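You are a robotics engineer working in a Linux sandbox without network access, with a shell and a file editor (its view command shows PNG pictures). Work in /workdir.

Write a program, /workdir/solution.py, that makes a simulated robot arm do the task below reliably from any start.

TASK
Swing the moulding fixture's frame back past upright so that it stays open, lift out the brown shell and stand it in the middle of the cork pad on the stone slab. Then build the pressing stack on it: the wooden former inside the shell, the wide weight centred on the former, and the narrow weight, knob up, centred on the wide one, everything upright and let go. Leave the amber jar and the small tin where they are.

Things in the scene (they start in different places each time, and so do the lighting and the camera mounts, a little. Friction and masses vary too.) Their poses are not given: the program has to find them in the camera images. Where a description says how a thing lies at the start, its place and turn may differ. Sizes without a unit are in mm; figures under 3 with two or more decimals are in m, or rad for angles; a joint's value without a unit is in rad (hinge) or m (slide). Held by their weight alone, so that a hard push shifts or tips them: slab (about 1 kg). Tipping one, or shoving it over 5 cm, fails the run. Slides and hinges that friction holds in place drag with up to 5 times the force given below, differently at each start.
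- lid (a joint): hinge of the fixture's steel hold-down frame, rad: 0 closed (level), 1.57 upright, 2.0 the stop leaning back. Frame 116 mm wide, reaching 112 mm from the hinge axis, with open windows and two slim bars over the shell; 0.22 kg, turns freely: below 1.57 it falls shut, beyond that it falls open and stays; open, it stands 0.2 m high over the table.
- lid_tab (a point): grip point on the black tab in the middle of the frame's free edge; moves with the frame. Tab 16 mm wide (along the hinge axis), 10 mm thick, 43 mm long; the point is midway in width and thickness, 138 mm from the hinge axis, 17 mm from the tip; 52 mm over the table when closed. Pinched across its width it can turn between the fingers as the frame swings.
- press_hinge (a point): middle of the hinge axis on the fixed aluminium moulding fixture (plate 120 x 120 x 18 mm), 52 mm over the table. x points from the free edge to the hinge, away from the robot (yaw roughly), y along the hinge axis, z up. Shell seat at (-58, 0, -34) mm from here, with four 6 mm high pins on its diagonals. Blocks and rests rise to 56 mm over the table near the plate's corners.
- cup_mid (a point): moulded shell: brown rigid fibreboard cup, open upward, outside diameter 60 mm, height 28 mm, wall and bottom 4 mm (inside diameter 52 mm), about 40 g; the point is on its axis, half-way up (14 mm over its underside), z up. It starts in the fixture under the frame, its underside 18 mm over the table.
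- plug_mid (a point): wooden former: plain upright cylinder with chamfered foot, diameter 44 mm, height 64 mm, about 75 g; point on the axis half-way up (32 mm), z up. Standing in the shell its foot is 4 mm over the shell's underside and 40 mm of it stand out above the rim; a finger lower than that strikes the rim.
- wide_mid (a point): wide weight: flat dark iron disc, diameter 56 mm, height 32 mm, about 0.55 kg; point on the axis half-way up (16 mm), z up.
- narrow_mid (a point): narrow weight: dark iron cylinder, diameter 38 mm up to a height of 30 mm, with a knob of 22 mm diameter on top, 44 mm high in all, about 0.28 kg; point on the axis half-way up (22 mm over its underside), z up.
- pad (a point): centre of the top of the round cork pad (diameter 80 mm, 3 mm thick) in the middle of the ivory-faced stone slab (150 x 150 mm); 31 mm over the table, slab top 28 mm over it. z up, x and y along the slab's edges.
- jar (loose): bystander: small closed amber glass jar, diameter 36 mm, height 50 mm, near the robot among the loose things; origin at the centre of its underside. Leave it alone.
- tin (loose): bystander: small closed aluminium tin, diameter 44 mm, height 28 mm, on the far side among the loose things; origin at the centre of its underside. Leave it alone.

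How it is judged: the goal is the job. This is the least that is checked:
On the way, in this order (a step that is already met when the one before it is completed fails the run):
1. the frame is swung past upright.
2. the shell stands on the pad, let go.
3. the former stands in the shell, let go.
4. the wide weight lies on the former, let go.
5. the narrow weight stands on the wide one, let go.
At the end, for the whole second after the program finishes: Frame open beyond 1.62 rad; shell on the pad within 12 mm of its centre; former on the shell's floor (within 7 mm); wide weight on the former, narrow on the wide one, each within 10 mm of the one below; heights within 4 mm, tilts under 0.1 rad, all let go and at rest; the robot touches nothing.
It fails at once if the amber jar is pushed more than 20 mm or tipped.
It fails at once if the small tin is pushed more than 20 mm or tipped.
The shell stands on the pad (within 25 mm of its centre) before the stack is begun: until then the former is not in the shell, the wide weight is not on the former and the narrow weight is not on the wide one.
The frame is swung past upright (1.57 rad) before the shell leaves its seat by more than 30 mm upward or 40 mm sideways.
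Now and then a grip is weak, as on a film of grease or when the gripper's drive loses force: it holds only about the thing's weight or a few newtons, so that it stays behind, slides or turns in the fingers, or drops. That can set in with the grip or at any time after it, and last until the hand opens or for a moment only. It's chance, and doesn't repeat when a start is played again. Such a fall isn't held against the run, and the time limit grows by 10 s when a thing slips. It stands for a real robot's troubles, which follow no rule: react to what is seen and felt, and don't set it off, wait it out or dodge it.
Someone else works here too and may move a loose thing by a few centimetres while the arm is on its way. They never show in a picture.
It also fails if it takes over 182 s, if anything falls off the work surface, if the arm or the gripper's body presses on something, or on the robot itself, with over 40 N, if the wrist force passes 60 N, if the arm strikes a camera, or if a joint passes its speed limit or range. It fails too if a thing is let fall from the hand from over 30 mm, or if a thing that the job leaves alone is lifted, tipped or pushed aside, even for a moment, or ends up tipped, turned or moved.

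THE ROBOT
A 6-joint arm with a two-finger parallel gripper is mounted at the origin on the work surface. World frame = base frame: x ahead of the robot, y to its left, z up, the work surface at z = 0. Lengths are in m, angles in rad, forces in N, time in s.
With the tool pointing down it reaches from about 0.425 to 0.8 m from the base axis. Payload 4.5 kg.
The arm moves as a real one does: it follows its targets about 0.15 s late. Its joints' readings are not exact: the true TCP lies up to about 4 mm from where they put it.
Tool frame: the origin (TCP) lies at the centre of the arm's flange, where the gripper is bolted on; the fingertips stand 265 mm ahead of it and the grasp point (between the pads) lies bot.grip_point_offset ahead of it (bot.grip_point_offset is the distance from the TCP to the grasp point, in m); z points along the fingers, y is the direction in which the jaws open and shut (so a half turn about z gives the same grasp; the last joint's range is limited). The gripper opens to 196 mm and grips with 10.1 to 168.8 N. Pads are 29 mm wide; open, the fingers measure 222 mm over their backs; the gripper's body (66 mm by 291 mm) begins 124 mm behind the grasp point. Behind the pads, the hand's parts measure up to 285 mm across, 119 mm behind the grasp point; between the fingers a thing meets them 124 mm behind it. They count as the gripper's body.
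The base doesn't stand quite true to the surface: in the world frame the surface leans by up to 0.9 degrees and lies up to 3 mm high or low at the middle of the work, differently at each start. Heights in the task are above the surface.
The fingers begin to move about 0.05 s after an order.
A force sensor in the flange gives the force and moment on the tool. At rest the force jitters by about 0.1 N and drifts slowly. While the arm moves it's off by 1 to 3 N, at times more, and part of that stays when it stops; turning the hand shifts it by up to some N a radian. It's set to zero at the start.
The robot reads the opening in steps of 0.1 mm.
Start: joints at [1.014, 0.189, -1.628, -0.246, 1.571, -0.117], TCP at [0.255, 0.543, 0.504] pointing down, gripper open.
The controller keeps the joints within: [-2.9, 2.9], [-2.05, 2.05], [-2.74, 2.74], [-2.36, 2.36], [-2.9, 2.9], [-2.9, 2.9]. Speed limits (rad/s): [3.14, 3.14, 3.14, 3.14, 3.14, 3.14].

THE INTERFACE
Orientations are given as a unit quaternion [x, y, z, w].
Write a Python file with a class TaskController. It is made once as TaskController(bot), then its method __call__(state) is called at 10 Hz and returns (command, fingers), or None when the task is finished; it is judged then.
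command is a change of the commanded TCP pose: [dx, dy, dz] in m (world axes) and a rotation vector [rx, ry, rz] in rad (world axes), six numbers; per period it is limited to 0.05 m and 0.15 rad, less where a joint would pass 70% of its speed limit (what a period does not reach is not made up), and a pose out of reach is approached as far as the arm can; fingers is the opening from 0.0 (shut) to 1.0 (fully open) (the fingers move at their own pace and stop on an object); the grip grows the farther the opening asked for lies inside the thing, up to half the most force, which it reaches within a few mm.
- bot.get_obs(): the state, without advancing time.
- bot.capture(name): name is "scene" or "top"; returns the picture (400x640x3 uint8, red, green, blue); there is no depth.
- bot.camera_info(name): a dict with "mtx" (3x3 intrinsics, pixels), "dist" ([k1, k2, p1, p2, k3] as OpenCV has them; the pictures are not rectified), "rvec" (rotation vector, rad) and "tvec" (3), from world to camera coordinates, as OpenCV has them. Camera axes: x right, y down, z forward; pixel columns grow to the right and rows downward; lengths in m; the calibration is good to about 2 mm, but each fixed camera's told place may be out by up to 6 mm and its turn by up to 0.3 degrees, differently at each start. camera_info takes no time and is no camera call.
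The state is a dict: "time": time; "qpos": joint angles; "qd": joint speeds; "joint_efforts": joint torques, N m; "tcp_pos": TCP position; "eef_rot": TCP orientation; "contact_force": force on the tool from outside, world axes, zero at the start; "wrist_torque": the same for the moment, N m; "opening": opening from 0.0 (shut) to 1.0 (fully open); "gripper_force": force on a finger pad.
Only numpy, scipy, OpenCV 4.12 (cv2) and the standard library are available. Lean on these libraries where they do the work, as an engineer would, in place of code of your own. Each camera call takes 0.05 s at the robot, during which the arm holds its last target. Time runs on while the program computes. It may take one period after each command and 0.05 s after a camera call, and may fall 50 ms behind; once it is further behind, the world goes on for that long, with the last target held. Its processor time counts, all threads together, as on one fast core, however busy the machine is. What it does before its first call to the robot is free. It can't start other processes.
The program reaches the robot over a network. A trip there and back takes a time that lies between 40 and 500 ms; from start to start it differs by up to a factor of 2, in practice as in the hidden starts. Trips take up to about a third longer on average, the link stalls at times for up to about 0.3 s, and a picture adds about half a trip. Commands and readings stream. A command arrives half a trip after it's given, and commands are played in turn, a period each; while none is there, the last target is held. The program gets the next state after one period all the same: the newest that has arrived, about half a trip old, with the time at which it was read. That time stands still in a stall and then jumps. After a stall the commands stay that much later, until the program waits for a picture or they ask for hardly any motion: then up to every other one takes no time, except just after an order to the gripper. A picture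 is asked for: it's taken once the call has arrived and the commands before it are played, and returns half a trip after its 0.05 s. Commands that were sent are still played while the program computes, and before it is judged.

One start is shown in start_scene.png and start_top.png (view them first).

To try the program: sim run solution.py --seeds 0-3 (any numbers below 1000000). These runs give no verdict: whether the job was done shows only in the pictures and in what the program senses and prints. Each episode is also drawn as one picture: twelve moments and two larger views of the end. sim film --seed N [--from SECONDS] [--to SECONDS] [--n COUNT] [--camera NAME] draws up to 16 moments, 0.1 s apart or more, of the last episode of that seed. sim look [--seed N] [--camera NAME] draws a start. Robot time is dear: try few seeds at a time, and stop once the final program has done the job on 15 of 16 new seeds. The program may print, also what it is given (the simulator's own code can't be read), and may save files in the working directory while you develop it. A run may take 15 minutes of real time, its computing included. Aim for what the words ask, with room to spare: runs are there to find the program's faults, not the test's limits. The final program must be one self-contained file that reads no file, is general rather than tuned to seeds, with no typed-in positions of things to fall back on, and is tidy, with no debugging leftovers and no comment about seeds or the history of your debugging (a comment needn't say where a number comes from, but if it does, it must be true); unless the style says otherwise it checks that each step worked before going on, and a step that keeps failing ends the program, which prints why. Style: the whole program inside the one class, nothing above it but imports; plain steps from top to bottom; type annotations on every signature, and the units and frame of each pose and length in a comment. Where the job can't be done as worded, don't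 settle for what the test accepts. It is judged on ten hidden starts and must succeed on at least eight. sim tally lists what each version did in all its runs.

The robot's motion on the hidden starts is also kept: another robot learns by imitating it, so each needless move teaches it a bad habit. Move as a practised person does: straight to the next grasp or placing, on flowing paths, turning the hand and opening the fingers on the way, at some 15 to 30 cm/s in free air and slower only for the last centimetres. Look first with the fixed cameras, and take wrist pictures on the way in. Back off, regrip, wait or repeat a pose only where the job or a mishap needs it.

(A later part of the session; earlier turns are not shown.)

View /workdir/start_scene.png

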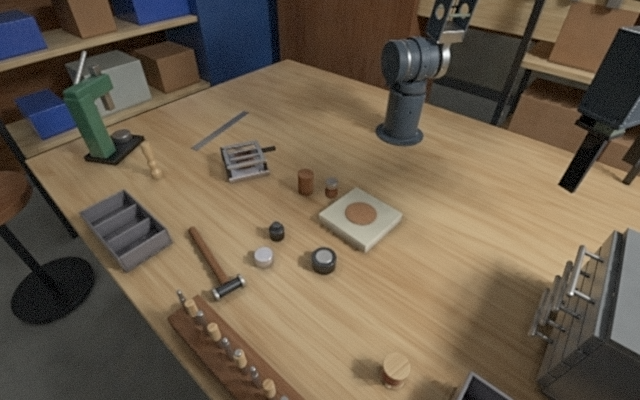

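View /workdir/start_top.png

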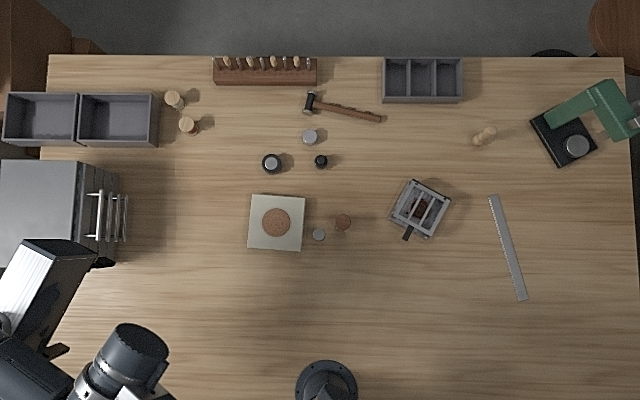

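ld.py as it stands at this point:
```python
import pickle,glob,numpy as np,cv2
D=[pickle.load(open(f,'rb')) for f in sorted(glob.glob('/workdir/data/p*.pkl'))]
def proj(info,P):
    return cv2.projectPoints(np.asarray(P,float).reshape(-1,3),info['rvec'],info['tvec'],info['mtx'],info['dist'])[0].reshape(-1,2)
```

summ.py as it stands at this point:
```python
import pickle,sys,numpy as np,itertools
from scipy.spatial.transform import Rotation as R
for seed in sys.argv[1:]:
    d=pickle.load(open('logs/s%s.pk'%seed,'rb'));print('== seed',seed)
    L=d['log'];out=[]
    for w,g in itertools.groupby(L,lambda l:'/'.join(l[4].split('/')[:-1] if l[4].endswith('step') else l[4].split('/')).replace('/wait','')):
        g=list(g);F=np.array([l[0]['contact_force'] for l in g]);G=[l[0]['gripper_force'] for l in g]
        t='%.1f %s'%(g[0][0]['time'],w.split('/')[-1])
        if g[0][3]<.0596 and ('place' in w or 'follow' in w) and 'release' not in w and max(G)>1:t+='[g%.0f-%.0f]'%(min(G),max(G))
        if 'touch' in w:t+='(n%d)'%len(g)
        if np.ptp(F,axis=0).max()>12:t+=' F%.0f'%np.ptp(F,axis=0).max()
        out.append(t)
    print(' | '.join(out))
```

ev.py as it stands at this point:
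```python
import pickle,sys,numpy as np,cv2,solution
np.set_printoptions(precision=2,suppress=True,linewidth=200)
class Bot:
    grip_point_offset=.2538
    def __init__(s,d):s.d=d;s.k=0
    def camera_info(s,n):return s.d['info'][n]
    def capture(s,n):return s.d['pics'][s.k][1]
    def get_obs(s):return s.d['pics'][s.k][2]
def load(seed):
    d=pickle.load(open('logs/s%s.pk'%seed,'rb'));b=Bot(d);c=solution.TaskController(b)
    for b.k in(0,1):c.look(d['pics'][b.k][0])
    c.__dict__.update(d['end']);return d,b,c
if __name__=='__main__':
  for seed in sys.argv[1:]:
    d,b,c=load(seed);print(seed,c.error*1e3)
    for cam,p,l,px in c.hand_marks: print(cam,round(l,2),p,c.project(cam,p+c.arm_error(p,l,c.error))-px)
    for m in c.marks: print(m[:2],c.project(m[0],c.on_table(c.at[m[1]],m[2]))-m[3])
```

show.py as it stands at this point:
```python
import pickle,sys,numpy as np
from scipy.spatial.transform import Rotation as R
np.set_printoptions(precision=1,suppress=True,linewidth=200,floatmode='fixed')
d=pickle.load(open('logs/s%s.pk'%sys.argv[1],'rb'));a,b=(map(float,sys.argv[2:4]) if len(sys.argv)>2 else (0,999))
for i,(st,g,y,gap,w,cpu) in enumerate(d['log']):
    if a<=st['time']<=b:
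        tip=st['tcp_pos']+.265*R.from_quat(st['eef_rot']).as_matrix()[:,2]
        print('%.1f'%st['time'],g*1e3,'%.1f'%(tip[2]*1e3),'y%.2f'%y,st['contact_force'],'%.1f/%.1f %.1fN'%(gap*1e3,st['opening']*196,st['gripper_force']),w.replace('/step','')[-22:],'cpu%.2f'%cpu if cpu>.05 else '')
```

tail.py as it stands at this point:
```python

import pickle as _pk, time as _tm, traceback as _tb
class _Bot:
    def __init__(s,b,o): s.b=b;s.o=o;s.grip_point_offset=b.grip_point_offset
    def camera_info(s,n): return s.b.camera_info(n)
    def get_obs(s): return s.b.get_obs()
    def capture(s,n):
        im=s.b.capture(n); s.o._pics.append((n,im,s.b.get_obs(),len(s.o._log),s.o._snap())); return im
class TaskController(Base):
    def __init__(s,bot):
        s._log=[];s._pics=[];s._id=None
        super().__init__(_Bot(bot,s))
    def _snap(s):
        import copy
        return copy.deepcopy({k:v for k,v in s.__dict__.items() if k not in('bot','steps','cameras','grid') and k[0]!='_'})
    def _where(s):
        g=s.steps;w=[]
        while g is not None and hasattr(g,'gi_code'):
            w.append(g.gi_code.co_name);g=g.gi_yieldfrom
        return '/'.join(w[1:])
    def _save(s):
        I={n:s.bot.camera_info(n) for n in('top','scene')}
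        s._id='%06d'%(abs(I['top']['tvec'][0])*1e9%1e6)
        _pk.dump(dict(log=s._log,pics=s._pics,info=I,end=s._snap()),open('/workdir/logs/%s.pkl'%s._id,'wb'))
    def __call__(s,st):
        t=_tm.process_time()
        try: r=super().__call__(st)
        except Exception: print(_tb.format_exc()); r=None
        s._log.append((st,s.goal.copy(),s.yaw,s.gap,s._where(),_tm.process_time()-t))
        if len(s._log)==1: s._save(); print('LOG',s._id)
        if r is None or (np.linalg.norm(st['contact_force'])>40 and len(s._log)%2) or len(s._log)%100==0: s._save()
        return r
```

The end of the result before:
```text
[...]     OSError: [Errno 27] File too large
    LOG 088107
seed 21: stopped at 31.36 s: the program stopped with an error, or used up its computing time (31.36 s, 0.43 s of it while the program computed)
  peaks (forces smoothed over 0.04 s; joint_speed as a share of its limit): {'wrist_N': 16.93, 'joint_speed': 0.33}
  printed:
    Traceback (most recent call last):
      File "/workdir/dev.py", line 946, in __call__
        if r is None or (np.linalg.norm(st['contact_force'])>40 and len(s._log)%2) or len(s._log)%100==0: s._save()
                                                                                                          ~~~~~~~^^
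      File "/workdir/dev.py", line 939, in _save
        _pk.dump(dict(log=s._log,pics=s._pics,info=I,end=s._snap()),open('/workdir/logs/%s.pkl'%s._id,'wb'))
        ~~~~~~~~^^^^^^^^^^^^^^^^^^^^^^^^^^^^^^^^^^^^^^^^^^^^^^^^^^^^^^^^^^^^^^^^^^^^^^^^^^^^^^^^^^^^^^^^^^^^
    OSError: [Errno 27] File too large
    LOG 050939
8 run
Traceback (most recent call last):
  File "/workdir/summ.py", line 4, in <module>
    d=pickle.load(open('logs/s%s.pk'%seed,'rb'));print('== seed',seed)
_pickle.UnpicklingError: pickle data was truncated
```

```bash
cd /workdir; sed -i "s/'cameras','grid')/'cameras','grid','last_view')/" tail.py; cat > salv.py <<'E'
import pickle,sys,glob
from ld import D
for s in '2 7 14 15 16 17 18 19 20 21'.split():
    u=pickle._Unpickler(open('logs/s%s.pk'%s,'rb'))
    try:u.load()
    except Exception as e:pass
    V=list(u.memo.values())
    log=next(v for v in V if isinstance(v,list) and len(v)>100 and isinstance(v[0],tuple))
    pics=[v for v in V if isinstance(v,tuple) and len(v)==5 and isinstance(v[0],str) and v[0] in('top','scene')]
    for p in pics:p[4].pop('last_view',None)
    ident=open('last.txt').read()
    import numpy as np
    k=min(range(32),key=lambda k:np.abs(D[k]['top'][0].astype(int)-pics[0][1]).mean())
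    pickle.dump(dict(log=log,pics=pics,info={n:D[k][n+'_info'] for n in('top','scene')},end=pics[-1][4]),open('logs/s%s.pk'%s,'wb'));print(s,k,len(log),len(pics))
E
python3 salv.py; rm logs/*.pkl; python3 summ.py 7 14 15 18; python3 show.py 15 22.6 24.4; python3 show.py 14 17.5 21
cat > ev7.py <<'E'
from ev import *
import copy
T=[]
for seed in sys.argv[1:]:
    d,b,c=load(seed)
    b.k=[k for k,p in enumerate(d['pics']) if p[4]['held']=='shell'][0]
    cam,im,st,i,snap=d['pics'][b.k];c.__dict__.update(copy.deepcopy(snap));c.state=st;p=c.look(cam);c.calibrate()
    a=c.at['slab'].copy();y=c.turn['slab'];w=c.sight(p,'slab',a,22);t='%s usual %.1f stayed %.1f wide %.1f %s'%(seed,c.usual_score['slab'],c.evidence(p,'slab',a,.5),w[1],(w[0]-a)*1e3)
    ok=c.track(p,'slab',.6);print(t,ok,(c.at['slab']-a)*1e3,np.linalg.norm(c.at['slab']-a).round(4),'%.2f'%(c.turn['slab']-y),'%.1f'%c.evidence(p,'slab',c.at['slab']))
    u=c.project(cam,c.on_table(a,.04));M=np.float32([[3,0,190-3*u[0]],[0,3,150-3*u[1]]]);z=cv2.warpAffine(im,M,(380,300),flags=2)
    for q in c.outline(cam,c.parts('slab'),2)[0]@M[:,:2].T+M[:,2]:cv2.circle(z,(int(q[0]),int(q[1])),1,(0,255,0),-1)
    T.append(z)
T+=[T[0]*0]*(-len(T)%5)
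cv2.imwrite('z.png',np.vstack([np.hstack(T[i:i+5]) for i in range(0,len(T),5)])[...,::-1])
E
python3 ev7.py 18 2 8 9 13 16 20 3 10 14 15 17 19 21 7
```

View /workdir/z.png

```text
2 2 200 8
7 7 300 8
14 14 300 8
15 15 300 8
16 16 300 8
17 17 300 8
18 18 300 8
19 19 300 8
20 20 300 8
21 21 300 8
== seed 7
0.0 play | 4.4 observe | 4.6 play | 5.7 grip | 6.2 play | 7.3 touch_down(n12) | 8.5 release | 8.7 play | 10.3 observe | 10.5 play | 11.3 grip | 12.0 play[g17-19] F17 | 13.8 open_frame | 14.0 release | 14.4 play | 16.1 grip | 16.7 play | 18.7 observe | 18.9 touch_down(n10) | 20.2 release | 20.4 play | 21.8 observe | 22.0 play | 23.0 grip | 23.5 play | 24.8 touch_down(n14) | 26.2 release | 26.4 play | 28.4 observe | 28.6 play | 29.4 grip | 29.9 play | 31.6 touch_down(n6)
== seed 14
0.0 play | 4.7 observe | 4.9 play | 5.7 grip | 6.2 play[g16-17] F14 | 8.0 open_frame | 8.2 release | 8.5 play | 10.2 grip | 10.7 play | 13.6 observe | 13.8 touch_down(n11) | 15.1 release | 15.3 play | 17.0 observe | 17.2 play | 18.1 grip | 18.6 play | 20.3 touch_down(n14) | 21.7 release | 21.9 play | 23.8 observe | 24.0 play | 24.8 grip | 25.2 play F13 | 26.9 observe | 27.1 touch_down(n14) | 28.7 release | 28.9 play | 30.4 observe | 30.6 play | 31.4 grip
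== seed 15
0.0 play | 2.7 observe | 2.9 play | 3.8 grip | 4.3 play[g16-17] F17 | 6.1 open_frame | 6.3 release | 6.6 play | 8.4 grip | 8.9 play | 11.8 observe | 12.0 touch_down(n11) | 13.3 release | 13.5 play | 15.0 observe | 15.2 play | 16.2 grip | 16.7 play | 18.1 touch_down(n16) | 19.7 release | 19.9 play | 22.0 observe | 22.2 play | 22.9 grip | 23.4 play | 24.0 release | 24.3 play | 25.1 observe | 25.3 play | 26.0 grip | 26.5 play | 28.3 touch_down(n13) | 29.6 release | 29.9 play
== seed 18
0.0 play | 4.7 observe | 4.9 play | 5.8 grip | 6.3 play[g16-17] F16 | 8.1 open_frame | 8.3 release | 8.6 play | 10.3 grip | 10.7 play | 13.7 observe | 13.9 play | 15.8 touch_down(n12) F20 | 17.0 release | 17.2 release | 17.3 play | 20.4 recover | 20.6 play | 23.7 observe | 23.9 play | 24.7 grip | 25.1 play | 26.4 observe | 26.6 touch_down(n12) | 27.9 release | 28.1 play | 29.4 observe | 29.6 play | 30.6 grip | 31.1 play | 32.3 touch_down(n2)
22.7 [432.0  52.3   6.4] 37.0 y0.20 [ 0.8 -2.4  0.3] 82.0/82.0 0.0N ck/descend/follow/play 
22.8 [432.0  52.3   3.1] 26.3 y0.20 [ 1.2 -1.1  1.8] 82.0/82.0 0.0N ck/descend/follow/play 
22.9 [432.0  52.3   3.1] 15.5 y0.20 [ 2.4 -1.1  0.8] 82.0/82.0 0.0N pick/grip/wait 
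23.0 [432.0  52.3   3.1] 7.3 y0.20 [ 2.3 -2.2  0.2] 54.8/82.0 0.0N pick/grip/wait 
23.1 [432.0  52.3   3.1] 3.7 y0.20 [ 1.7 -2.1  0.7] 54.8/82.0 0.0N pick/grip/wait 
23.2 [432.0  52.3   3.1] 3.0 y0.20 [ 1.9 -2.1  0.9] 54.8/69.9 0.0N pick/grip/wait 
23.3 [432.0  52.3   3.1] 2.9 y0.20 [ 2.0 -3.0  0.9] 54.8/56.9 1.3N pick/grip/wait 
23.4 [432.0  52.3   6.4] 2.9 y0.20 [ 0.5 -2.6  2.8] 54.8/55.4 25.9N stack/travel/play 
23.5 [432.0  52.3  16.1] 2.9 y0.20 [-0.0 -2.7  3.6] 54.8/55.4 27.3N stack/travel/play 
23.6 [432.0  52.3  32.4] 3.2 y0.20 [ 2.0 -2.8 -1.2] 54.8/55.5 21.2N stack/travel/play 
23.7 [434.5  49.2  53.8] 7.2 y0.20 [ 1.8 -3.5 -2.7] 54.8/55.5 16.9N stack/travel/play 
23.8 [442.9  38.7  74.5] 17.5 y0.20 [ 0.6 -2.3 -2.0] 54.8/55.4 16.8N stack/travel/play 
23.9 [449.5  30.6  83.0] 33.6 y0.20 [-0.0 -0.5 -1.1] 54.8/55.0 0.0N stack/travel/play 
24.0 [449.5  30.6  83.0] 53.4 y0.20 [0.3 1.2 1.6] 82.0/54.8 0.0N recover/release/wait 
24.1 [449.5  30.6  83.0] 70.7 y0.20 [ 1.8 -3.1  1.9] 82.0/54.8 0.0N recover/release/wait 
24.2 [449.5  30.6  83.0] 79.4 y0.20 [ 2.6 -3.9  1.9] 82.0/66.8 0.0N recover/release/wait 
24.3 [449.5  30.6  86.1] 81.3 y0.20 [ 0.8 -2.0  0.5] 82.0/79.9 0.0N pick/travel/play 
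24.4 [448.5  31.8  95.2] 81.7 y0.20 [ 0.7 -1.4  0.6] 82.0/81.7 0.0N pick/travel/play 
17.6 [ 540.4 -128.4   64.9] 86.3 y0.55 [-0.7  0.6  0.8] 70.0/70.0 0.0N ck/descend/follow/play 
17.7 [ 540.3 -128.6   53.8] 81.3 y0.55 [-0.6  1.6  2.1] 70.0/70.0 0.0N ck/descend/follow/play 
17.8 [ 540.3 -128.6   42.7] 72.2 y0.55 [-0.6  1.1 -0.2] 70.0/70.0 0.0N ck/descend/follow/play 
17.9 [ 540.3 -128.6   33.9] 61.5 y0.55 [-1.8  0.6  0.1] 70.0/70.0 0.0N ck/descend/follow/play 
18.0 [ 540.3 -128.6   30.9] 50.5 y0.55 [-0.2  1.1  0.7] 70.0/70.0 0.0N ck/descend/follow/play 
18.1 [ 540.3 -128.6   30.9] 40.3 y0.55 [ 0.6  0.6 -1.4] 70.0/70.0 0.0N pick/grip/wait 
18.2 [ 540.3 -128.6   30.9] 33.5 y0.55 [-0.4  0.2 -1.0] 42.9/70.0 0.0N pick/grip/wait 
18.3 [ 540.3 -128.6   30.9] 31.0 y0.55 [-0.7  0.4 -0.5] 42.9/69.7 0.0N pick/grip/wait 
18.4 [ 540.3 -128.6   30.9] 30.7 y0.55 [-0.2  0.3 -0.6] 42.9/54.7 0.0N pick/grip/wait 
18.5 [ 540.3 -128.6   30.9] 30.7 y0.55 [-0.1  0.3 -0.4] 42.9/44.4 0.0N pick/grip/wait 
18.6 [ 540.3 -128.6   34.2] 30.7 y0.55 [-0.2  0.5  0.4] 42.9/43.5 23.3N stack/travel/play 
18.7 [ 540.3 -128.6   44.1] 30.7 y0.55 [-0.3  0.8  0.9] 42.9/43.5 23.9N stack/travel/play 
18.8 [ 540.3 -128.6   60.2] 30.9 y0.55 [-0.5  0.7 -2.6] 42.9/43.5 23.9N stack/travel/play 
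18.9 [ 542.1 -124.4   75.6] 35.9 y0.55 [-0.0 -0.1 -3.6] 42.9/43.5 23.9N stack/travel/play 
19.0 [ 548.0 -110.3   90.0] 47.7 y0.55 [-0.9  0.2 -2.2] 42.9/43.5 23.9N stack/travel/play 
19.1 [557.3 -88.4 101.5] 62.6 y0.55 [-1.2 -2.1 -2.5] 42.9/43.5 24.0N stack/travel/play 
19.2 [567.3 -64.4 109.4] 77.5 y0.55 [-2.1 -3.0 -0.7] 42.9/43.5 24.0N stack/travel/play 
19.3 [577.7 -39.9 115.0] 90.9 y0.55 [-1.5 -2.8 -0.2] 42.9/43.5 23.9N stack/travel/play 
19.4 [588.1 -15.2 119.1] 101.4 y0.55 [-0.6 -1.4 -1.2] 42.9/43.5 23.9N stack/travel/play 
19.5 [598.6   9.7 121.9] 109.6 y0.55 [-0.6 -0.2 -0.8] 42.9/43.5 23.9N stack/travel/play 
19.6 [609.1  34.7 123.7] 115.7 y0.55 [-1.7  1.3 -0.4] 42.9/43.5 23.9N stack/travel/play 
19.7 [619.6  59.7 124.6] 119.6 y0.55 [-0.9  0.8 -0.9] 42.9/43.5 23.9N stack/travel/play 
19.8 [630.2  84.8 124.5] 122.3 y0.55 [-1.7  0.7 -1.5] 42.9/43.5 23.9N stack/travel/play 
19.9 [640.3 108.7 123.2] 124.0 y0.55 [ 0.4  1.2 -0.1] 42.9/43.5 23.9N stack/travel/play 
20.0 [648.0 127.2 120.8] 124.7 y0.55 [ 0.0  0.5 -0.2] 42.9/43.5 23.9N stack/travel/play 
20.1 [653.1 139.2 117.6] 124.3 y0.55 [ 0.6  1.9 -0.8] 42.9/43.5 23.9N stack/travel/play 
20.2 [655.2 144.1 113.3] 122.7 y0.55 [ 0.3  2.3 -1.0] 42.9/43.5 23.9N stack/travel/play 
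20.3 [655.2 144.1 105.4] 120.2 y0.55 [ 0.7  1.4 -1.4] 42.9/43.5 23.9N stack/lower/touch_down 
20.4 [655.2 144.1  97.5] 116.2 y0.55 [-0.1  2.0 -0.1] 42.9/43.5 23.9N stack/lower/touch_down 
20.5 [655.2 144.1  89.6] 110.5 y0.55 [-0.3  1.6 -1.2] 42.9/43.5 23.9N stack/lower/touch_down 
20.6 [655.2 144.1  81.7] 103.5 y0.55 [ 1.0  0.7 -1.1] 42.9/43.5 23.9N stack/lower/touch_down 
20.7 [655.2 144.1  75.0] 95.3 y0.55 [ 1.2  1.1 -0.8] 42.9/43.5 23.9N stack/lower/touch_down 
20.8 [655.2 144.1  70.9] 87.3 y0.55 [-1.4  0.3 -1.4] 42.9/43.5 23.9N stack/lower/touch_down 
20.9 [655.2 144.1  68.4] 79.8 y0.55 [ 0.3  1.2 -1.1] 42.9/43.5 23.9N stack/lower/touch_down 
21.0 [655.2 144.1  66.9] 73.9 y0.55 [ 0.3  0.7 -1.7] 42.9/43.5 23.9N stack/lower/touch_down 
18 usual 3.6 stayed 0.3 wide 1.9 [34.96 14.53] False [0. 0.] 0.0 0.00 0.3
2 usual 3.3 stayed 0.9 wide 2.9 [ 16.22 -12.82] True [ 16.17 -12.76] 0.0206 0.01 2.9
8 usual 3.1 stayed 1.3 wide 2.9 [ 9.84 12.56] True [ 9.08 12.73] 0.0156 -0.02 3.0
9 usual 3.8 stayed 1.1 wide 3.2 [-20.63 -10.28] True [-18.79 -10.23] 0.0214 -0.01 3.8
13 usual 3.7 stayed 0.7 wide 3.4 [-17.52 -23.7 ] True [-17.3  -25.86] 0.0311 -0.00 3.3
16 usual 3.3 stayed 0.3 wide 3.0 [21.91 -3.63] True [20.04 -3.86] 0.0204 -0.00 3.2
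20 usual 3.8 stayed 1.2 wide 3.5 [-21.61  15.33] True [-20.84  15.56] 0.026 -0.00 3.6
3 usual 3.6 stayed 3.3 wide 3.3 [-0.27  0.3 ] True [0. 0.] 0.0 0.00 3.3
10 usual 2.9 stayed 2.5 wide 2.5 [ 1.51 -3.35] True [0. 0.] 0.0 0.00 2.5
14 usual 3.5 stayed 3.3 wide 3.3 [0.85 0.78] True [0. 0.] 0.0 0.00 3.3
15 usual 3.3 stayed 2.8 wide 2.8 [0.69 1.69] True [0. 0.] 0.0 0.00 2.8
17 usual 3.2 stayed 2.8 wide 2.8 [0.89 3.07] True [0. 0.] 0.0 0.00 2.8
19 usual 4.3 stayed 4.1 wide 4.1 [0.16 0.52] True [0. 0.] 0.0 0.00 4.1
21 usual 3.1 stayed 2.9 wide 2.9 [-1.29 -3.92] True [0. 0.] 0.0 0.00 2.9
7 usual 4.0 stayed 3.8 wide 3.8 [0.18 0.58] True [0. 0.] 0.0 0.00 3.8
```

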